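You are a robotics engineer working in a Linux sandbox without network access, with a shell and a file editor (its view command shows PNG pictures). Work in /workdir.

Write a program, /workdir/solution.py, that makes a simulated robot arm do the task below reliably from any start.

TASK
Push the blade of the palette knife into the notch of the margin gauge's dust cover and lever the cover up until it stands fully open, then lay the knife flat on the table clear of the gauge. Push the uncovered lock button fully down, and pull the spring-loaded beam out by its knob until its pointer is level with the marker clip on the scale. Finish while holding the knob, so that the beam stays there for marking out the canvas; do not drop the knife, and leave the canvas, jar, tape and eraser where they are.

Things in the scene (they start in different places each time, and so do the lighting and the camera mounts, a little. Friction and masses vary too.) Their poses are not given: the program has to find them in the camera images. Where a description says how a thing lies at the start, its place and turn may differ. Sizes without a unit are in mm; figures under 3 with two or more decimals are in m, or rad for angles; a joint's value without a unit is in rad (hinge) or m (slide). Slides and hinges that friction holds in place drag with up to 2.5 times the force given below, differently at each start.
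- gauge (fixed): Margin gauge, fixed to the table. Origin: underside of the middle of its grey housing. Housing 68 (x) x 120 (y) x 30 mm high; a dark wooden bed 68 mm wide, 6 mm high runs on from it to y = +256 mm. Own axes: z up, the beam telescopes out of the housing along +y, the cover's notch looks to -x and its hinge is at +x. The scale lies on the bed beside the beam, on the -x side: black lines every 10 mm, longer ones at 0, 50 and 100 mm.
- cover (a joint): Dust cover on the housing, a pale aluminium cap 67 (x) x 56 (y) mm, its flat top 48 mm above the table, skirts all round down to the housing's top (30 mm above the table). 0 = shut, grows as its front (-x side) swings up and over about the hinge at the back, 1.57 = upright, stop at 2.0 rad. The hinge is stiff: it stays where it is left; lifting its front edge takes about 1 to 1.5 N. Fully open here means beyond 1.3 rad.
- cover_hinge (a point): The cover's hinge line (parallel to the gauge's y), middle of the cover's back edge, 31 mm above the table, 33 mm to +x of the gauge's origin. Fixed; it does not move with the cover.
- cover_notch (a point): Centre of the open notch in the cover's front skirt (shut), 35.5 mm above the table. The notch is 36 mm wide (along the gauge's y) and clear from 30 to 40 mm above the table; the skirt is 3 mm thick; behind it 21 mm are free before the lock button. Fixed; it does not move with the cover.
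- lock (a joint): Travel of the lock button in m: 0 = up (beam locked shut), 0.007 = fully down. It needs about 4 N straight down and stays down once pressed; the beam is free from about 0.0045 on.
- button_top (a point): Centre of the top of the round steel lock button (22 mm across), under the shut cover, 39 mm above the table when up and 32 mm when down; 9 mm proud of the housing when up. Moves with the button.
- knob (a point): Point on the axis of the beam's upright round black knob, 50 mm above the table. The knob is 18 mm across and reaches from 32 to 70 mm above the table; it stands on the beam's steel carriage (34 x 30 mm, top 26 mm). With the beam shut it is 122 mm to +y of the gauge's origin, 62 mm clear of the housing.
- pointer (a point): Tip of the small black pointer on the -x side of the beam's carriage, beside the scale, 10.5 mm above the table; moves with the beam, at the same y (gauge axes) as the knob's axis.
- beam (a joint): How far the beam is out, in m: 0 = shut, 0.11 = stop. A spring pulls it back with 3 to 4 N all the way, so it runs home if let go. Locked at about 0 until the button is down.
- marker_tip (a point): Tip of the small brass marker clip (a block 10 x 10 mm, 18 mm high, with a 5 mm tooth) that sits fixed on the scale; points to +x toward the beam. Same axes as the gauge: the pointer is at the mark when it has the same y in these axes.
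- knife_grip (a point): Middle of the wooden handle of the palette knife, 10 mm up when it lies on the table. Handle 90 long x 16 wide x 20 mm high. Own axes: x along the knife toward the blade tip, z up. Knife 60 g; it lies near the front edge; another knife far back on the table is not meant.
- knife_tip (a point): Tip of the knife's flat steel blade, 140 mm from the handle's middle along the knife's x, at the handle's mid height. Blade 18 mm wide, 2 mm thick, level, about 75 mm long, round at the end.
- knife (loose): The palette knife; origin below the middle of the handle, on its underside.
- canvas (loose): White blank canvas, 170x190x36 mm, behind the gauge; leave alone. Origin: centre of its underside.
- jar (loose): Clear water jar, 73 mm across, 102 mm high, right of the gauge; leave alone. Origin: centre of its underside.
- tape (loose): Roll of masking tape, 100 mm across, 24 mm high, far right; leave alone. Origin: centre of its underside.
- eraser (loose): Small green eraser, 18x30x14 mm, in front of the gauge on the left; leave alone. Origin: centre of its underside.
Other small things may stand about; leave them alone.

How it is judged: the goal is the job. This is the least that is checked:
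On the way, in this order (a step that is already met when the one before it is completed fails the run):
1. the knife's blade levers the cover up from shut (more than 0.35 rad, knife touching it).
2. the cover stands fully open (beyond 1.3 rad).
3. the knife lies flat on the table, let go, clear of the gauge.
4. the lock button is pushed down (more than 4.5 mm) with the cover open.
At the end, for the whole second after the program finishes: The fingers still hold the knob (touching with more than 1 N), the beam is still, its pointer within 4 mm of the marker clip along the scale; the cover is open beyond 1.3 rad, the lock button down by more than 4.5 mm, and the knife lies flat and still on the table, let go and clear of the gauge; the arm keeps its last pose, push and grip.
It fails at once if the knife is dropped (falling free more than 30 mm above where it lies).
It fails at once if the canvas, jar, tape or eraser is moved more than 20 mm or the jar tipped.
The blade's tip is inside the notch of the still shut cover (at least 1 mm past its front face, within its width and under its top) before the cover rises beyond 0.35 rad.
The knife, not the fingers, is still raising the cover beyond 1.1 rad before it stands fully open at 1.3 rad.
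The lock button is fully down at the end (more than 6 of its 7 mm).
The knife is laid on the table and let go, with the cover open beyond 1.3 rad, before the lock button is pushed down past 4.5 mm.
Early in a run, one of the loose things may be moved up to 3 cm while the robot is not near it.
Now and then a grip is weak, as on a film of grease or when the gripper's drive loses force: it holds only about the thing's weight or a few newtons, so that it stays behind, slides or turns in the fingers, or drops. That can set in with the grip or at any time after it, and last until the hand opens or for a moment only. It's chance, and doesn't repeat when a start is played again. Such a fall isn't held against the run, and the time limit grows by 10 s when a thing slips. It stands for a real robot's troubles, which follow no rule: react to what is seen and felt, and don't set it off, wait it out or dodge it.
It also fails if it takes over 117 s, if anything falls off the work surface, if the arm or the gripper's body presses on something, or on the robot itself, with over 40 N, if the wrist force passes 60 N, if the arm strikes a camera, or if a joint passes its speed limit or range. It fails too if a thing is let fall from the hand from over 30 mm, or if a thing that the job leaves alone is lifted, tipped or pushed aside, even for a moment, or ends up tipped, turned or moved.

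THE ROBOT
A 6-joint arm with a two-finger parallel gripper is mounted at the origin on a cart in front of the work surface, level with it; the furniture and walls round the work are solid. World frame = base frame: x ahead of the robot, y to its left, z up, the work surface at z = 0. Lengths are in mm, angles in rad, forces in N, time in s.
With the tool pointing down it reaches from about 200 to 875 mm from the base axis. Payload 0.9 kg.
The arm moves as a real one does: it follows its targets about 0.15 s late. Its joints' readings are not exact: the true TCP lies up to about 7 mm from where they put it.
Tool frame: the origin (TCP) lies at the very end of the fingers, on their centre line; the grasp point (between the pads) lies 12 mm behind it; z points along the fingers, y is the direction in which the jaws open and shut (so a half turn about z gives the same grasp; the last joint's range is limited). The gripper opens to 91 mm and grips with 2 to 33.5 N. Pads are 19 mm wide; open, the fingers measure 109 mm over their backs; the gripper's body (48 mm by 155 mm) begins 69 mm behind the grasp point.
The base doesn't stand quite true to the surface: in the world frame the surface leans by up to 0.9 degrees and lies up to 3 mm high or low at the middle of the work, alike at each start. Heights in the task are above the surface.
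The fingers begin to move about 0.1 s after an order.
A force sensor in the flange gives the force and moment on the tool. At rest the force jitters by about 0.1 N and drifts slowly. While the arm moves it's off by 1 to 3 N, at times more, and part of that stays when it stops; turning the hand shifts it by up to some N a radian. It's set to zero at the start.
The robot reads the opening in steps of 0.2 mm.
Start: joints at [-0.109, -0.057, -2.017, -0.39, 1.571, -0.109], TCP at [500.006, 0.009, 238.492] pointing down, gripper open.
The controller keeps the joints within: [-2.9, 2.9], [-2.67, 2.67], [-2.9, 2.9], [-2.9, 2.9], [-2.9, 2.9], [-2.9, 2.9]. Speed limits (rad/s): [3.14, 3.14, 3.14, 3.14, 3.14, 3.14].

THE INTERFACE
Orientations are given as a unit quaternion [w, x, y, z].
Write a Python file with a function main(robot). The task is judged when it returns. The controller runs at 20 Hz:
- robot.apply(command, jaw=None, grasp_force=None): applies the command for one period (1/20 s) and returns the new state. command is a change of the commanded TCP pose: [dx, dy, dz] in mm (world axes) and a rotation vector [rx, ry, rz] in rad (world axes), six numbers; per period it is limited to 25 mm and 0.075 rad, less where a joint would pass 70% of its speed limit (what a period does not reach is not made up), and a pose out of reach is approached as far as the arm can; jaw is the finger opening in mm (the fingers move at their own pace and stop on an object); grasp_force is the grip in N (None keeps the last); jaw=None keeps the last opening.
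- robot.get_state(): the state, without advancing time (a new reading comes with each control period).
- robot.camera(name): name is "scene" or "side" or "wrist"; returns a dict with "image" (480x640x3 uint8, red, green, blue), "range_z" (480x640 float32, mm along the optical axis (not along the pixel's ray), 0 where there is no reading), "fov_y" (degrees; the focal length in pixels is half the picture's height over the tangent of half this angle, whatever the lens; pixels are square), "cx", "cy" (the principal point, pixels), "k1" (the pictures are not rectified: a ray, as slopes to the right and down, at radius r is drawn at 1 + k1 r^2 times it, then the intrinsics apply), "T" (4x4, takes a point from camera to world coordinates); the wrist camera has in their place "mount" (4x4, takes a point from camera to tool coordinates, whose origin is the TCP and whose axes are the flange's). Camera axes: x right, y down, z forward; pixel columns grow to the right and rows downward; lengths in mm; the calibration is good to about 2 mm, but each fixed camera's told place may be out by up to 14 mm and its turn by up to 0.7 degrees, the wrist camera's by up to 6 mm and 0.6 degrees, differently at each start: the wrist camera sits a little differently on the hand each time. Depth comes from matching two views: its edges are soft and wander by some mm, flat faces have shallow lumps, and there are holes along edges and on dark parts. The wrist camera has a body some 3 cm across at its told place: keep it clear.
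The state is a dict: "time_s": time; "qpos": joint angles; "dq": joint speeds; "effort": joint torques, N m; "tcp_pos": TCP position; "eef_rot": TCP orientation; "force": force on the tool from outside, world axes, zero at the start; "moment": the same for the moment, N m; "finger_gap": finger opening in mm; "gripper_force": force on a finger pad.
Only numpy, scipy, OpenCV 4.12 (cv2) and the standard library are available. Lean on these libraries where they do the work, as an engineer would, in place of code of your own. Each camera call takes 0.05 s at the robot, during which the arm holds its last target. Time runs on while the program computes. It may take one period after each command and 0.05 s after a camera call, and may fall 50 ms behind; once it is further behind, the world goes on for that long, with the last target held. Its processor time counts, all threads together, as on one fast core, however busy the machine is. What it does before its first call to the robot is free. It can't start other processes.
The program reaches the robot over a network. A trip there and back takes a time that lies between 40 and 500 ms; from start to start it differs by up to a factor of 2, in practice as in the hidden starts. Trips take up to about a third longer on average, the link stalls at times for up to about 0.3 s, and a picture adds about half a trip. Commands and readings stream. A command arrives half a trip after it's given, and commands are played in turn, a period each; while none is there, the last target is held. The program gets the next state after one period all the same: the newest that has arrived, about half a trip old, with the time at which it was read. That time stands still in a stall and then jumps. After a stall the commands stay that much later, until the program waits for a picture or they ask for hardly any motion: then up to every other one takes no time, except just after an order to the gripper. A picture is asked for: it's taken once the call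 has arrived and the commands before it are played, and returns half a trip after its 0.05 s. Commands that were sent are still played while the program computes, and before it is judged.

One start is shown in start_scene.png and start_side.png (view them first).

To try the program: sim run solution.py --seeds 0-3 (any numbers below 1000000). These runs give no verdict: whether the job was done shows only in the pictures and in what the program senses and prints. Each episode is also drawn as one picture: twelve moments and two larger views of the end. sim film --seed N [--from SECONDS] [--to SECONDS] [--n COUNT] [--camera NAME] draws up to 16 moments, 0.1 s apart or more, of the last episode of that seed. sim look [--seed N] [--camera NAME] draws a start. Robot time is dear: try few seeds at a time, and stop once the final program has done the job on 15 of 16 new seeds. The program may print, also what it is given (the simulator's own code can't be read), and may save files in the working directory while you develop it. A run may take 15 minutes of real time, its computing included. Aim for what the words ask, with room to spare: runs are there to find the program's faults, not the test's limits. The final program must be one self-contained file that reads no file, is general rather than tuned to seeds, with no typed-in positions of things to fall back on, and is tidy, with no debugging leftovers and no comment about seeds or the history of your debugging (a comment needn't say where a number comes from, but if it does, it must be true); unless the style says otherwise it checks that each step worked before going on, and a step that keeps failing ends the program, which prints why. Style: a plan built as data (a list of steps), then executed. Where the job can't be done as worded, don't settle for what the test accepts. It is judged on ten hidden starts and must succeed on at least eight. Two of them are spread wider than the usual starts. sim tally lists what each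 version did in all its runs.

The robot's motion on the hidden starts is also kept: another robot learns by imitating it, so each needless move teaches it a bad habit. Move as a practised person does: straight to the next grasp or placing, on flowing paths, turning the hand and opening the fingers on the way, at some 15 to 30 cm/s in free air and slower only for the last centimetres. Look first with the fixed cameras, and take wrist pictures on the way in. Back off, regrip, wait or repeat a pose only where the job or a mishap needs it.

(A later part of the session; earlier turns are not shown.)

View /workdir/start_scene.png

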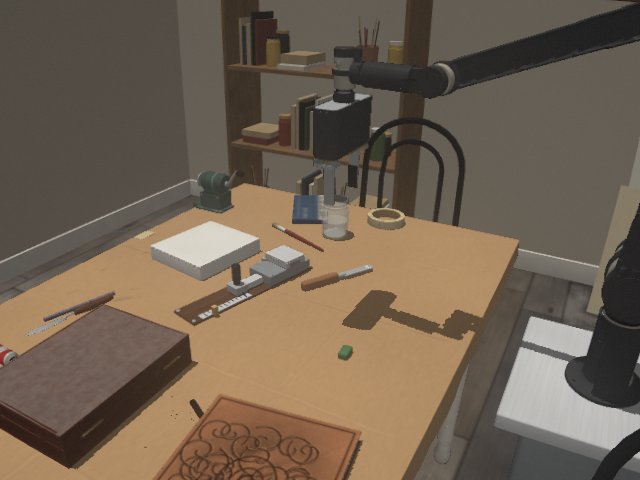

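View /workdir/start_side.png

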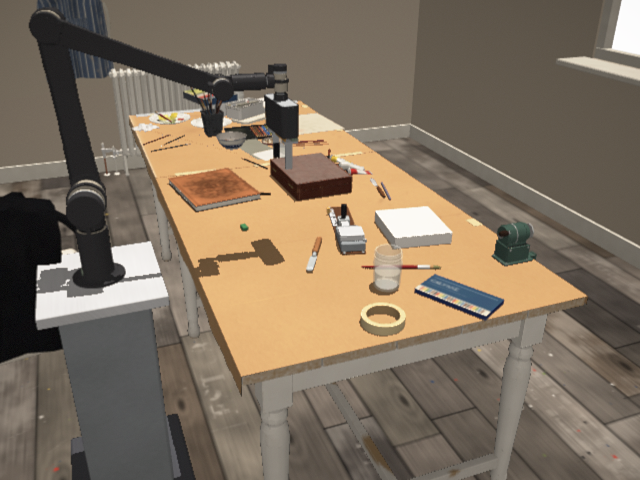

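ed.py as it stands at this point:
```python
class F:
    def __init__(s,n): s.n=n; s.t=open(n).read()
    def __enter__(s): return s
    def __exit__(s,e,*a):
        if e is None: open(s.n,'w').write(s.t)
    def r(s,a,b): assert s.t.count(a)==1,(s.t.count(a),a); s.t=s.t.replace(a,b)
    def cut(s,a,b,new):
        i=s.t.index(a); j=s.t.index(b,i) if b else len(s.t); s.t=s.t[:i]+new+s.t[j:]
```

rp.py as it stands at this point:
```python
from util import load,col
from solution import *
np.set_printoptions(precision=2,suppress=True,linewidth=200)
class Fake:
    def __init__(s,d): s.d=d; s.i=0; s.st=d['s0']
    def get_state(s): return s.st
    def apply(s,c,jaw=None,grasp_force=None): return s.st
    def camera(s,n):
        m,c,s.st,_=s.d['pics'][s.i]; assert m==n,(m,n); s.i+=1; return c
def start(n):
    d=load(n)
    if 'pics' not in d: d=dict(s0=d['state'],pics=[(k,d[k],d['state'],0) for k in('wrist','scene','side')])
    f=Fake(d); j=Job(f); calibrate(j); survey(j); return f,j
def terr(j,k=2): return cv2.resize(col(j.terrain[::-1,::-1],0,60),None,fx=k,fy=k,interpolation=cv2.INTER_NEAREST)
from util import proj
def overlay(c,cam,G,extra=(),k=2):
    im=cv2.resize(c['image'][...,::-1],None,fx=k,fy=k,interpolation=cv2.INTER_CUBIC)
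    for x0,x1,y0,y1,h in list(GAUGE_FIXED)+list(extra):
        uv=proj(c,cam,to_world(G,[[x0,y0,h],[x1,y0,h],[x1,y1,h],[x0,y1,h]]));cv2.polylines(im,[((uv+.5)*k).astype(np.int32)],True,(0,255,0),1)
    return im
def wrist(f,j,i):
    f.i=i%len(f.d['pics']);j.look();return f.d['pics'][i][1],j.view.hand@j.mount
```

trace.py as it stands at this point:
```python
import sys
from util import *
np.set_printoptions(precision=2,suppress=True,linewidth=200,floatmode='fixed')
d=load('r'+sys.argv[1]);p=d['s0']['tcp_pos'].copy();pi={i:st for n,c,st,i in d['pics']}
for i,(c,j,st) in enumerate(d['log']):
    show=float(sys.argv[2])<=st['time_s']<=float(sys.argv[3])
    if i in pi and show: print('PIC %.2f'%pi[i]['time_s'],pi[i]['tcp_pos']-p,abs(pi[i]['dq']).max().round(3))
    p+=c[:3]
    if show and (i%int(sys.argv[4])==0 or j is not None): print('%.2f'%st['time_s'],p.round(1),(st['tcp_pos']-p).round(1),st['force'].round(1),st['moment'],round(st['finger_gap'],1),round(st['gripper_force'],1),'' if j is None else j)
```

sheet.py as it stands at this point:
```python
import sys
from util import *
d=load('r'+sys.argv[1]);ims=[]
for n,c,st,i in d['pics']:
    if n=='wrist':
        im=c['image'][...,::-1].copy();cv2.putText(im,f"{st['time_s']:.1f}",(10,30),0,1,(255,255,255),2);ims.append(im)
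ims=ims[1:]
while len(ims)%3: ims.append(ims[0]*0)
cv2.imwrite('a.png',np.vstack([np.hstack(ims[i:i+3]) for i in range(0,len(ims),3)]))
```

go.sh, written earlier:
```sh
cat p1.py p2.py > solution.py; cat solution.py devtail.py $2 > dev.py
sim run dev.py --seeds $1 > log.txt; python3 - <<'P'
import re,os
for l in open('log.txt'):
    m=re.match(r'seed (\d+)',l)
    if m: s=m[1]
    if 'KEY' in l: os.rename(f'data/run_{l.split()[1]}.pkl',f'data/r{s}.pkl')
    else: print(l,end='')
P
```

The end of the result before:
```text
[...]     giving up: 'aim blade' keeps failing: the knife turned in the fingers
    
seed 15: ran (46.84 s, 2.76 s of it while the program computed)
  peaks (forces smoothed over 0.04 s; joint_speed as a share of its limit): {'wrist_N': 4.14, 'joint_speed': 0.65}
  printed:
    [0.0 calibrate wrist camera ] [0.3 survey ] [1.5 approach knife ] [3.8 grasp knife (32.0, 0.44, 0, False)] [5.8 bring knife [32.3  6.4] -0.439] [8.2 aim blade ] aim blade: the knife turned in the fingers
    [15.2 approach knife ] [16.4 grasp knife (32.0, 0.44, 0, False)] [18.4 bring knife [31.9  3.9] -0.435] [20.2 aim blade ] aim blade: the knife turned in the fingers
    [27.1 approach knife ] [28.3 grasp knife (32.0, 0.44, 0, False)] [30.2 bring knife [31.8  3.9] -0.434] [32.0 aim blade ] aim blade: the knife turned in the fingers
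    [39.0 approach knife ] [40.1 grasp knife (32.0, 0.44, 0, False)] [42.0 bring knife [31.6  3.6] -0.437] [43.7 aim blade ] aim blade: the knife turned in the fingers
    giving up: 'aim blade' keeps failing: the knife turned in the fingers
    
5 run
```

```bash
cd /workdir; python3 - <<'E'
from ed import F
with F('p1.py') as f:
    f.r("aloft = view.relief[:, 2] > 55","aloft = view.relief[:, 2] > np.clip(view.hand[2, 3] - 25, 18, 52)")
with F('p2.py') as f:
    f.r("0, 2.0 + PAD_HALF_WIDTH","0, 2.8 + PAD_HALF_WIDTH")
E
cat p1.py p2.py > solution.py; OMP_NUM_THREADS=1 python3 - <<'E'
from rp import *
for n in (5,6,9,11,15):
    f,j=start(f'r{n}')
    for i,p in enumerate(f.d['pics']):
        if 15<p[2]['tcp_pos'][2]<45 and p[2]['finger_gap']<20:
            e=np.linalg.inv(GRASPS[0].on_knife)
            wrist(f,j,i-1);j.locate_gauge();a=knife_in_hand(j.view,e);t=j.view.table_z(j.gauge[:3,3])
            wrist(f,j,i);b=knife_in_hand(j.view,a)
            print(n,p[2]['time_s'],to_world(a,KNIFE_TIP),to_world(b,KNIFE_TIP),round(elevation(b)-elevation(a),3),'dz',(j.view.table_z(j.gauge[:3,3])-t).round(1),to_local(j.gauge,to_world(j.view.hand@b,KNIFE_TIP)),abs(p[2]['dq']).max().round(3))
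E
python3 trace.py 11 18 20.4 2; bash go.sh 5 h_insert.py
```

```text
5 9.0833 [ 96.13   0.   -42.46] [ 96.09   0.   -42.52] -0.002 dz 1.5 [-45.24 -14.95  34.98] 0.004
5 20.2833 [100.14   0.   -40.46] [100.19   0.   -40.43] 0.002 dz 0.3 [-44.54 -13.37  36.13] 0.006
5 31.4417 [100.03   0.   -40.33] [ 99.92   0.   -40.35] -0.0 dz 0.5 [-44.49 -14.16  36.07] 0.006
5 43.1 [ 99.81   0.   -41.58] [ 99.83   0.   -41.66] -0.001 dz 0.7 [-44.86 -13.89  35.63] 0.006
6 8.5917 [ 97.21   0.   -41.8 ] [ 97.4   0.  -41.9] 0.001 dz -0.2 [-44.18 -15.05  36.07] 0.004
6 19.4583 [ 99.83   0.   -40.96] [ 99.9    0.   -40.87] 0.003 dz -1.1 [-44.18 -13.84  36.65] 0.004
6 30.1083 [ 99.58   0.   -40.89] [ 99.78   0.   -41.03] -0.0 dz -0.3 [-44.06 -14.12  36.45] 0.004
6 40.75 [ 99.74   0.   -41.14] [102.88   0.   -33.24] 0.105 dz -0.4 [-44.83 -14.06  45.02] 0.005
9 9.2 [ 96.45   0.   -41.26] [ 96.43   0.   -41.26] 0.0 dz 1.0 [-45.3  -13.01  35.15] 0.007
9 19.9333 [ 99.21   0.   -40.86] [ 99.2    0.   -40.86] 0.001 dz 0.2 [-44.32 -13.92  36.41] 0.005
9 30.9667 [ 99.53   0.   -40.61] [ 99.54   0.   -40.74] -0.002 dz -0.3 [-44.09 -14.03  36.46] 0.006
9 41.7667 [ 97.6    0.   -40.09] [ 97.55   0.   -40.08] -0.0 dz -0.2 [-44.52 -14.96  36.26] 0.007
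11 10.2667 [ 85.16   0.   -58.57] [ 84.85   0.   -58.66] -0.005 dz 1.6 [-45.84 -12.8   34.68] 0.003
11 21.8917 [102.94   0.   -33.31] [102.89   0.   -33.31] -0.0 dz 0.3 [-45.32 -13.25  35.49] 0.003
11 33.4667 [ 99.08   0.   -40.62] [ 99.09   0.   -40.59] 0.001 dz -0.2 [-44.42 -14.1   36.3 ] 0.004
11 44.875 [100.38   0.   -39.89] [100.34   0.   -39.91] -0.0 dz -0.4 [-44.25 -13.71  36.58] 0.004
15 9.7833 [ 99.04   0.   -42.54] [ 99.    0.  -42.6] -0.0 dz 1.1 [-45.1  -13.68  35.24] 0.004
15 21.8 [100.65   0.   -40.01] [100.63   0.   -40.11] -0.002 dz 1.3 [-45.2  -14.54  35.23] 0.004
15 33.65 [100.67   0.   -40.04] [100.65   0.   -40.1 ] -0.002 dz 1.4 [-45.24 -13.52  35.24] 0.005
15 45.3167 [100.96   0.   -40.05] [100.98   0.   -40.02] 0.001 dz -0.1 [-44.29 -13.83  36.42] 0.004
18.10 [403.10 -45.10   0.60] [ 1.80  1.70 13.30] [-2.50  1.20 -0.40] [0.17 0.15 0.01] 40.0 0.0 
18.18 [403.10 -45.10   0.60] [1.80 1.60 7.70] [-1.50  0.70 -0.00] [0.17 0.15 0.00] 40.0 0.0 
18.30 [403.10 -45.10   0.60] [1.80 1.50 4.20] [-1.90  0.90 -0.20] [0.18 0.14 0.00] 40.0 0.0 
18.40 [403.10 -45.10   0.60] [1.90 1.40 3.40] [-1.60  1.20 -0.00] [0.18 0.13 0.00] 35.9 0.0 
18.48 [403.10 -45.10   0.60] [1.80 1.30 3.20] [-1.80  1.20  0.10] [ 0.17  0.14 -0.00] 25.0 0.0 
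18.59 [403.10 -45.10   0.60] [1.90 1.30 3.20] [-1.70  1.70  0.70] [0.18 0.14 0.01] 15.7 33.5 
18.69 [403.10 -45.10   1.50] [1.90 1.20 2.30] [-1.70  1.70  1.10] [0.17 0.12 0.01] 15.7 33.5 
18.80 [403.10 -45.10   6.60] [ 1.90  1.20 -2.80] [-2.10  1.80  1.40] [0.15 0.14 0.01] 15.7 33.5 
18.90 [403.20 -44.50  18.30] [  1.80   0.60 -14.40] [-2.10  1.90  2.20] [0.12 0.12 0.01] 15.7 33.5 
19.00 [403.90 -41.10  35.90] [  1.10  -2.70 -32.10] [-2.20  1.80  2.20] [0.11 0.11 0.00] 15.7 33.5 
19.09 [405.30 -33.80  56.20] [ -0.50 -10.20 -52.30] [-1.70  1.60  0.00] [0.16 0.10 0.02] 15.7 33.5 
19.18 [407.40 -23.70  74.70] [ -3.00 -20.40 -68.70] [-1.40  2.10 -0.80] [0.21 0.18 0.00] 15.7 33.5 
19.29 [409.50 -12.90  88.70] [ -5.00 -30.80 -73.50] [-1.70  2.40 -0.40] [0.22 0.17 0.00] 15.7 33.5 
19.40 [411.40  -3.60  98.40] [ -6.10 -38.10 -66.80] [-3.00  1.60 -1.70] [ 0.19  0.17 -0.00] 15.7 33.5 
19.50 [412.50   2.20 104.00] [ -5.70 -38.10 -53.40] [-1.80  1.10 -1.50] [ 0.18  0.18 -0.00] 15.7 33.5 
19.60 [412.90   4.10 105.80] [ -4.10 -31.30 -36.30] [-1.80  0.50 -0.80] [ 0.16  0.19 -0.00] 15.9 7.4 
19.69 [412.90   4.20 106.00] [ -2.30 -22.20 -22.10] [-1.30  0.30 -0.20] [0.14 0.22 0.01] 15.7 33.5 
19.77 [412.90   4.20 106.00] [ -0.80 -13.90 -12.00] [-0.00  0.10 -1.50] [0.11 0.23 0.01] 15.7 33.5 
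seed 5: ran (24.55 s, 1.46 s of it while the program computed)
  peaks (forces smoothed over 0.04 s; joint_speed as a share of its limit): {'wrist_N': 25.41, 'joint_speed': 0.56}
  printed:
    [0.0 calibrate wrist camera ] [0.3 survey ] [1.1 approach knife ] [3.3 grasp knife (32.0, 0.44, 0, False)] [5.1 bring knife [35.1  7.9] -0.441] [7.4 aim blade ] [9.0 insert blade ] TIPZ 34.7 [10.3 lever cover cover 1.69 pitch -0.441] [12.8 lay knife ] [15.5 press button ] [18.0 approach knob ] [19.8 check button 0.01 cover 1.67] [19.8 grasp knob ] holding the beam with the pointer 0.8 mm from the marker
    [21.4 pull beam mark 184.5>184.5] 
seed 5 drawn, picture: /workdir/pics/film_30_5.png
1 run
```

```bash
cd /workdir; cat > inj.sh <<'E'
# seed step delay jaw duration
cat > h_inj.py <<P
_S={'n':None}
def HOOK(r,jaw,force):
    if _S['n'] is None and CUR[0]=="$2" and len(r.log)-CUR[1]>=$3: _S['n']=$5; print('<<WEAK>>',end=' '); return $4,2.0
    if _S['n'] and _S['n']>0:
        if jaw is not None and jaw>20: _S['n']=-1; return jaw,force
        _S['n']-=1
        if _S['n']==0: _S['n']=-1; return 0.0,33.5
        return None,None
    return jaw,force
P
bash go.sh $1 h_inj.py | grep -v '^1 run'
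E
bash inj.sh 2 "bring knife" 14 15.97 999; bash inj.sh 4 "lever cover" 0 0.0 999; bash inj.sh 7 "bring knife" 30 19.0 8; bash inj.sh 10 "pull beam" 5 0.0 999;  bash inj.sh 12 "lever cover" 10 19.0 8
```

```text
seed 2: ran (49.23 s, 3.0 s of it while the program computed)
  peaks (forces smoothed over 0.04 s; joint_speed as a share of its limit): {'wrist_N': 20.47, 'joint_speed': 0.7}
  printed:
    [0.0 calibrate wrist camera ] [0.3 survey ] [1.4 approach knife ] [3.5 grasp knife (32.0, 0.44, 0, False)] <<WEAK>> [5.6 bring knife [34.2  8.7] -0.426] [7.7 aim blade ] [9.3 insert blade ] [10.1 lever cover cover 0.05 pitch -0.430] lever cover: the cover stands at only 0.05 rad
    putting the knife down: the knife does not lie flat and clear of the gauge
    [19.4 approach knife ] [23.1 grasp knife (32.0, 0.44, 0, False)] [25.0 bring knife [33.7  7.4] -0.437] [26.7 aim blade ] [28.3 insert blade ] [29.2 lever cover cover 1.69 pitch -0.437] [31.6 lay knife ] [34.2 press button ] [37.4 approach knob ] [39.4 check button 0.05 cover 1.68] [39.4 grasp knob ] [41.0 pull beam mark 196.6>196.6] pull beam: the beam does not slide
    [44.4 grasp knob ] holding the beam with the pointer 0.6 mm from the marker
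    [45.9 pull beam mark 196.6>199.5] 
seed 2 drawn, picture: /workdir/pics/film_31_2.png
seed 4: ran (39.59 s, 2.62 s of it while the program computed)
  peaks (forces smoothed over 0.04 s; joint_speed as a share of its limit): {'wrist_N': 21.91, 'joint_speed': 0.49}
  printed:
    [0.0 calibrate wrist camera ] [0.3 survey ] [1.5 approach knife ] [4.6 grasp knife (32.0, 0.44, 0, False)] [6.6 bring knife [33.3  7.1] -0.438] [9.3 aim blade ] [11.0 insert blade ] <<WEAK>> [11.8 lever cover cover 0.09 pitch -0.437] lever cover: the cover stands at only 0.09 rad
    [15.2 find knife ] [16.4 approach knife ] [18.2 grasp knife (32.0, 0.44, 0, False)] [20.2 bring knife [29.1  5.7] -0.437] [22.0 aim blade ] [23.6 insert blade ] [24.5 lever cover cover 1.69 pitch -0.436] [26.9 lay knife ] [30.0 press button ] [32.6 approach knob ] [34.5 check button -0.04 cover 1.69] [34.5 grasp knob ] holding the beam with the pointer 1.4 mm from the marker
    [36.2 pull beam mark 185.0>185.0] 
seed 4 drawn, picture: /workdir/pics/film_32_4.png
seed 7: ran (60.8 s, 3.52 s of it while the program computed)
  peaks (forces smoothed over 0.04 s; joint_speed as a share of its limit): {'wrist_N': 22.15, 'joint_speed': 0.6}
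  printed:
    [0.0 calibrate wrist camera ] [0.4 survey ] [1.6 approach knife ] [4.4 grasp knife (32.0, 0.44, 0, False)] <<WEAK>> [6.3 bring knife [32.   6.8] -0.440] bring knife: the knife slipped in the fingers
    putting the knife down: the knife slipped in the fingers
    [10.0 find knife ] [11.2 approach knife ] [12.8 grasp knife (32.0, 0.44, 0, False)] [14.8 bring knife [32.3 -3.7] -0.387] [16.7 aim blade ] [18.5 insert blade ] [19.3 lever cover cover 0.00 pitch -0.380] lever cover: the knife ran into something
    putting the knife down: the knife does not lie flat and clear of the gauge
    [25.2 approach knife ] [26.4 grasp knife (32.0, 0.44, 0, False)] [28.4 bring knife [32.3 -4. ] -0.387] [30.1 aim blade ] [31.9 insert blade ] [32.7 lever cover cover 0.02 pitch -0.384] lever cover: the knife ran into something
    putting the knife down: the knife does not lie flat and clear of the gauge
    [38.5 approach knife ] [39.6 grasp knife (32.0, 0.44, 0, False)] [41.6 bring knife [32.4 -3.1] -0.375] [43.3 aim blade ] [45.0 insert blade ] [45.8 lever cover cover 0.02 pitch -0.382] lever cover: the knife ran into something
    putting the knife down: the knife does not lie flat and clear of the gauge
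    [51.6 approach knife ] [52.8 grasp knife (32.0, 0.44, 0, False)] [54.8 bring knife [32.3 -3.6] -0.381] [56.4 aim blade ] [58.1 insert blade ] [59.0 lever cover cover 0.02 pitch -0.382] lever cover: the knife ran into something
    giving up: 'lever cover' keeps failing: the knife ran into something
    
seed 7 drawn, picture: /workdir/pics/film_33_7.png
seed 10: ran (32.12 s, 1.68 s of it while the program computed)
  peaks (forces smoothed over 0.04 s; joint_speed as a share of its limit): {'wrist_N': 20.46, 'joint_speed': 0.59}
  printed:
    [0.0 calibrate wrist camera ] [0.4 survey ] [1.7 approach knife ] [3.8 grasp knife (32.0, 0.44, 0, False)] [5.8 bring knife [34.8  7.7] -0.442] [7.9 aim blade ] [9.6 insert blade ] [10.4 lever cover cover 1.68 pitch -0.439] [12.9 lay knife ] [15.6 press button ] [18.9 approach knob ] [20.9 check button -0.07 cover 1.69] [20.9 grasp knob ] <<WEAK>> [22.6 pull beam mark 175.5>175.5] pull beam: the knob slipped in the fingers
    [26.0 grasp knob ] holding the beam with the pointer 0.2 mm from the marker
    [27.6 pull beam mark 175.5>176.8] 
seed 10 drawn, picture: /workdir/pics/film_34_10.png
seed 12: ran (38.41 s, 2.58 s of it while the program computed)
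  peaks (forces smoothed over 0.04 s; joint_speed as a share of its limit): {'wrist_N': 23.71, 'joint_speed': 0.66}
  printed:
    [0.0 calibrate wrist camera ] [0.3 survey ] [1.6 approach knife ] [4.0 grasp knife (32.0, 0.44, 0, False)] [6.0 bring knife [35.2  7.1] -0.440] [8.1 aim blade ] [9.8 insert blade ] <<WEAK>> [10.6 lever cover cover 0.00 pitch -0.440] lever cover: the knife slipped in the fingers
    putting the knife down: the knife slipped in the fingers
    [13.0 find knife ] [14.2 approach knife ] [15.8 grasp knife (32.0, 0.44, 0, False)] [17.7 bring knife [30.   7.7] -0.430] [19.5 aim blade ] [21.1 insert blade ] [22.0 lever cover cover 1.69 pitch -0.431] [24.4 lay knife ] [27.5 press button ] [30.2 approach knob ] [32.1 check button 0.00 cover 1.71] [32.1 grasp knob ] holding the beam with the pointer 0.2 mm from the marker
    [33.9 pull beam mark 179.7>180.6] 
seed 12 drawn, picture: /workdir/pics/film_35_12.png
```

```bash
cd /workdir; python3 sheet.py 7; python3 -c "
import cv2;cv2.imwrite('b.png',cv2.imread('a.png')[:960])"; python3 sheet.py 2;  python3 -c "
import cv2;cv2.imwrite('a.png',cv2.resize(cv2.imread('a.png')[480:],None,fx=.7,fy=.7))"; python3 trace.py 2 40.5 44 2; python3 trace.py 2 10 19.5 4; python3 trace.py 7 7.7 9.6 2
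```

View /workdir/b.png

View /workdir/a.png

```text
40.50 [701.20  12.00  38.20] [-8.10  4.90 23.00] [-2.10  0.20 -0.60] [ 0.07  0.23 -0.01] 40.0 0.0 0.0
40.55 [701.20  12.00  38.20] [-5.40  4.20 17.40] [-0.40  0.10  0.30] [ 0.04  0.24 -0.01] 40.0 0.0 
40.64 [701.20  12.00  38.20] [-1.60  2.90  9.00] [-0.20  0.40 -0.10] [ 0.07  0.23 -0.01] 40.0 0.0 
40.75 [701.20  12.00  38.20] [0.80 1.90 4.20] [-0.50 -0.60  0.80] [ 0.06  0.24 -0.00] 40.0 0.0 
40.85 [701.20  12.00  38.20] [1.80 1.50 3.30] [-0.60 -0.20  0.30] [ 0.07  0.23 -0.03] 39.0 0.0 
40.95 [701.20  12.00  38.20] [2.10 1.30 3.10] [-0.50  0.10  0.20] [ 0.05  0.24 -0.02] 27.4 0.0 
41.04 [701.20  12.00  38.20] [2.40 2.30 3.10] [ 3.40 -1.60 -1.80] [-0.03 -0.28  0.02] 17.4 33.5 
41.12 [701.40  12.60  38.20] [2.30 1.70 3.10] [-2.60  1.00  2.10] [0.35 0.53 0.07] 17.4 33.5 
41.25 [702.20  15.50  38.10] [ 1.50 -1.20  3.10] [-1.40 -0.80  1.30] [ 0.04  0.35 -0.07] 17.4 33.5 
41.34 [704.00  22.20  38.00] [-0.30 -7.90  3.20] [-1.50 -0.10  1.40] [ 0.16  0.39 -0.01] 17.4 33.5 
41.44 [706.50  31.30  37.90] [ -2.80 -17.10   3.30] [-2.30  0.20  1.70] [0.21 0.43 0.01] 17.4 33.5 
41.54 [709.10  41.00  37.80] [ -5.40 -26.70   3.40] [-1.80  0.30  1.70] [0.20 0.43 0.01] 17.4 33.5 
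41.64 [711.70  50.70  37.70] [ -7.90 -36.40   3.50] [-6.90 -0.50  4.70] [ 0.06  0.93 -0.10] 17.4 33.5 
41.73 [714.30  60.30  37.60] [-10.10 -44.60   3.60] [-12.90  -1.50   7.80] [-0.04  1.49 -0.24] 17.4 33.6 
41.85 [716.90  69.90  37.40] [-10.30 -45.20   3.60] [-13.40  -1.40   6.80] [-0.02  1.58 -0.23] 17.4 33.6 
41.93 [719.20  78.50  37.30] [-10.60 -46.00   3.60] [-13.30  -0.50   8.50] [-0.03  1.66 -0.25] 17.4 33.5 
42.04 [720.10  81.80  37.30] [ -8.70 -38.70   3.50] [-13.80  -1.50   8.60] [-0.05  1.74 -0.25] 17.4 33.5 
PIC 42.57 [ 0.67 -2.36  3.01] 0.006
42.67 [720.00  81.70  37.30] [ 0.70 -2.20  3.00] [-11.40  -2.20   8.00] [-0.10  1.55 -0.26] 17.4 33.5 
42.77 [719.70  80.20  37.30] [ 1.10 -0.70  3.00] [-11.60  -2.00   7.80] [-0.09  1.54 -0.26] 17.4 33.5 
42.88 [718.40  75.30  37.30] [2.30 4.10 3.00] [-11.20  -2.20   7.70] [-0.09  1.53 -0.26] 17.4 33.5 
42.96 [716.30  67.10  37.30] [ 4.50 12.30  2.90] [-11.60  -2.20   7.70] [-0.09  1.54 -0.26] 17.4 33.5 
43.08 [713.80  57.60  37.40] [ 7.10 22.40  2.90] [-12.80  -1.80   7.20] [-0.17  1.76 -0.30] 17.4 33.5 
43.17 [711.30  47.90  37.40] [ 9.50 31.90  2.80] [-12.50  -1.10   8.20] [-0.13  1.72 -0.26] 17.4 33.5 
43.27 [708.80  38.20  37.50] [11.20 38.30  2.80] [-13.60   0.20   9.70] [-0.11  1.75 -0.28] 17.4 33.5 
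43.38 [706.40  28.80  37.50] [11.90 40.90  2.90] [-12.20   1.20   9.50] [-0.10  1.77 -0.27] 17.4 33.5 
43.47 [704.50  21.40  37.60] [11.70 40.20  2.90] [-13.50   1.50  11.40] [-0.10  1.80 -0.26] 17.4 33.5 
43.57 [703.50  17.60  37.60] [10.20 34.60  3.00] [-14.90   0.20  11.10] [-0.06  1.83 -0.26] 17.4 33.5 
43.67 [703.20  16.60  37.60] [ 7.80 25.10  3.20] [-15.70   1.80  11.20] [-0.03  1.87 -0.27] 17.4 33.5 
43.77 [703.20  16.60  37.60] [ 5.60 16.60  3.30] [-15.50   1.60  12.30] [-0.03  1.94 -0.28] 17.4 33.5 40.0
43.80 [703.20  16.60  37.60] [ 4.80 13.60  3.30] [-14.80   2.00  11.50] [-0.02  1.96 -0.29] 17.4 33.5 
43.80 [703.20  16.60  37.60] [ 4.80 13.60  3.30] [-14.80   2.00  11.50] [-0.02  1.96 -0.29] 17.4 33.5 
10.18 [540.30 -87.70  29.40] [-10.90   4.30   2.80] [-0.60 -0.50 -0.10] [ 0.08  0.26 -0.01] 16.1 1.0 
10.37 [540.50 -87.70  34.90] [-3.00  2.20 -2.70] [-0.70 -1.10 -0.10] [0.08 0.24 0.00] 16.1 1.0 
10.57 [542.20 -88.10  43.90] [ -0.70   1.60 -11.70] [-0.80 -0.80 -0.30] [ 0.07  0.23 -0.00] 16.1 1.0 
10.76 [546.30 -89.10  54.70] [ -4.50   2.50 -19.00] [-0.10 -0.40 -0.80] [ 0.07  0.26 -0.00] 16.1 1.0 
10.97 [554.30 -91.20  66.30] [-11.10   4.30 -21.20] [-0.40 -0.20 -0.50] [0.08 0.29 0.00] 16.1 1.0 
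11.18 [567.00 -94.70  74.90] [-19.50   6.60 -18.30] [-0.70 -0.10 -0.50] [ 0.08  0.31 -0.01] 16.1 1.0 
11.38 [581.80 -98.80  79.20] [-26.30   8.70 -11.00] [-1.10 -1.90 -0.40] [0.09 0.31 0.00] 16.1 0.9 
11.57 [ 597.10 -103.10   79.60] [-30.40   9.90  -3.20] [-2.00 -0.10 -0.50] [ 0.13  0.47 -0.01] 16.1 0.8 
11.78 [ 610.60 -106.90   76.30] [-27.90   9.80   7.30] [ 0.00 -0.40  1.30] [0.06 0.24 0.00] 15.9 0.0 
11.96 [ 612.30 -107.40   75.70] [-16.10   6.60   7.80] [-0.30 -0.10  1.70] [ 0.07  0.23 -0.01] 15.9 0.0 
PIC 12.49 [1.47 1.17 2.84] 0.002
12.69 [ 612.30 -107.40   75.70] [1.50 1.20 2.90] [-0.30 -0.90  0.60] [0.05 0.24 0.00] 15.9 0.0 
12.90 [ 612.10 -107.40   75.70] [1.70 1.10 2.90] [-0.40 -0.70  0.60] [ 0.06  0.23 -0.01] 15.9 0.0 
13.08 [ 599.50 -103.80   75.90] [14.30 -2.50  2.70] [-0.20 -0.90  0.30] [ 0.07  0.23 -0.00] 15.9 0.0 
13.31 [564.20 -93.90  76.50] [ 49.60 -12.40   2.00] [-0.10 -0.60  0.70] [ 0.06  0.19 -0.01] 15.9 0.0 
13.51 [527.00 -83.40  78.70] [ 73.50 -19.30  -0.60] [ 0.30 -0.20  0.80] [ 0.05  0.20 -0.01] 15.9 0.0 
13.69 [508.50 -78.30  98.90] [ 61.50 -16.60 -20.20] [ 0.30 -1.10  0.10] [0.07 0.22 0.00] 15.9 0.0 
13.90 [507.60 -78.00 112.00] [ 24.20  -6.20 -30.80] [-0.10 -0.00  1.00] [ 0.07  0.27 -0.00] 15.9 0.0 
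PIC 14.51 [1.57 0.86 2.60] 0.005
14.63 [507.50 -78.00 112.20] [1.60 1.00 2.60] [-0.20 -0.30  0.60] [0.05 0.24 0.00] 15.9 0.0 
14.83 [501.40 -76.70 112.10] [ 7.80 -0.20  2.80] [-0.30 -0.30  0.20] [ 0.06  0.23 -0.00] 15.9 0.0 
15.03 [487.20 -73.60 108.10] [20.80 -2.90  6.00] [-1.20 -0.90  0.50] [ 0.06  0.24 -0.02] 15.9 0.0 
15.24 [472.70 -70.50  99.60] [28.70 -4.00 12.50] [-1.20  0.00  0.20] [0.05 0.17 0.01] 15.9 0.0 
15.43 [458.30 -67.40  90.20] [31.90 -4.50 18.60] [-0.20 -0.70  1.10] [ 0.01  0.04 -0.01] 15.9 0.0 
15.63 [447.90 -65.20  73.60] [27.60 -4.90 28.70] [-0.30 -1.10  0.40] [-0.05 -0.09  0.01] 15.9 0.0 
15.84 [447.90 -65.30  53.40] [12.50 -1.60 39.70] [-0.10 -0.40  1.00] [-0.06 -0.24  0.01] 15.9 0.0 
16.04 [449.70 -65.80  44.40] [ 0.70  0.90 33.30] [ 0.50 -1.50 -0.20] [-0.08 -0.34 -0.00] 15.9 0.0 
16.24 [451.40 -66.30  35.60] [-3.00  2.30 22.70] [ 0.70 -1.40 -1.10] [-0.06 -0.36  0.01] 15.9 0.0 
16.44 [453.20 -66.80  26.80] [-2.20  2.10 21.50] [ 0.30  0.00 -1.00] [-0.08 -0.35  0.02] 15.9 0.0 
16.64 [454.90 -67.30  18.00] [-2.00  2.10 21.20] [-0.20 -0.90 -1.00] [-0.08 -0.35  0.00] 15.9 0.0 
16.79 [456.70 -67.70   9.20] [-2.40  2.20 23.30] [-0.50 -1.40 -1.00] [-0.07 -0.35 -0.00] 15.9 0.0 
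17.03 [457.60 -68.00   4.80] [-1.20  1.90 17.00] [ 0.90 -1.20 -2.00] [-0.08 -0.37 -0.00] 15.9 0.0 
17.24 [457.60 -68.00   4.70] [ 0.70  1.40 13.50] [-2.50 -0.00 10.30] [0.39 1.11 0.07] 15.9 4.4 
17.28 [457.60 -68.00   4.70] [ 1.80  1.30 13.00] [-3.30 -0.20 15.50] [0.61 1.77 0.10] 15.9 6.3 40.0
17.42 [457.60 -68.00   4.70] [ 5.20 -0.20  9.60] [ 1.20 -0.50 -1.10] [-0.09 -0.42 -0.01] 15.9 0.0 
PIC 18.04 [1.68 0.86 2.71] 0.001
18.20 [457.60 -68.00   4.70] [1.60 0.90 2.70] [ 0.00 -0.80 -0.30] [-0.08 -0.36  0.02] 40.0 0.0 
18.40 [457.60 -68.00   4.70] [1.60 1.00 2.70] [ 0.20 -0.50 -0.40] [-0.09 -0.35  0.02] 40.0 0.0 
18.59 [457.60 -68.00   8.30] [ 1.60  1.10 -0.90] [-0.00 -0.50 -0.30] [-0.09 -0.34  0.01] 40.0 0.1 
18.81 [457.60 -68.00  37.90] [  1.60   1.20 -30.60] [-0.00 -0.70 -0.30] [-0.10 -0.35 -0.00] 40.0 0.1 
18.97 [457.60 -68.00  81.70] [  0.90   1.40 -73.00] [ 0.00  0.30 -1.50] [-0.08 -0.38  0.00] 40.0 0.0 
19.20 [457.60 -68.00 118.30] [  0.50   1.50 -82.20] [-1.50 -1.40 -0.50] [-0.08 -0.33  0.00] 40.0 0.0 
19.38 [457.60 -68.00 127.30] [  0.70   1.50 -74.80] [ 0.60 -0.50 -3.60] [-0.08 -0.39  0.00] 40.0 0.0 
19.49 [457.50 -68.00 127.30] [  0.40   1.60 -58.40] [ 0.20 -1.30 -2.10] [-0.08 -0.36  0.01] 40.0 0.0 40.0
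7.78 [439.30 -14.50 102.00] [-32.20 -93.10 -30.20] [ 1.00 -0.80 -1.50] [ 0.22  0.15 -0.03] 15.7 33.5 
7.88 [444.10  -1.00 106.70] [-30.10 -87.30 -28.20] [-0.60  0.30  0.90] [ 0.18  0.19 -0.02] 15.7 33.5 19.0
7.99 [446.30   5.20 108.80] [-24.90 -72.40 -23.20] [-1.00 -2.10  2.70] [ 0.16  0.22 -0.03] 15.7 33.5 
8.07 [446.70   6.30 109.20] [-20.30 -57.30 -18.60] [-1.90  0.80  0.90] [ 0.15  0.27 -0.00] 15.7 33.5 
8.18 [446.70   6.40 109.20] [-13.20 -36.60 -11.70] [-1.00  0.30 -1.30] [ 0.11  0.26 -0.01] 15.7 33.5 
PIC 8.79 [ 1.12 -0.26  2.55] 0.051
8.83 [446.70   6.40 109.20] [1.20 0.40 2.60] [-0.60 -0.20  0.40] [ 0.02  0.25 -0.01] 19.0 0.0 0.0
8.94 [446.70   6.40 109.20] [1.40 0.90 2.70] [-0.70 -0.50  0.30] [ 0.04  0.24 -0.01] 19.0 0.0 
9.04 [446.70   6.40 109.20] [1.50 0.90 2.80] [-0.60  0.10  0.70] [0.03 0.26 0.00] 19.0 0.0 
9.13 [446.70   6.40 109.20] [1.50 1.00 2.80] [-0.60  0.20  0.40] [0.03 0.25 0.01] 19.0 0.0 
9.24 [446.70   6.40 109.90] [1.60 1.30 2.10] [-0.60 -0.10  0.20] [0.04 0.24 0.00] 16.6 0.0 
9.33 [446.70   6.40 109.90] [1.60 1.60 2.10] [-0.80 -0.30 -0.00] [0.03 0.26 0.00] 5.3 0.0 
9.43 [446.70   6.40 109.90] [1.60 1.60 2.10] [-1.30 -0.20 -0.00] [ 0.03  0.26 -0.00] 0.7 0.0 
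9.53 [446.70   6.40 109.90] [1.60 1.60 2.20] [-1.00  0.20  0.20] [0.04 0.26 0.01] 0.5 0.0
```

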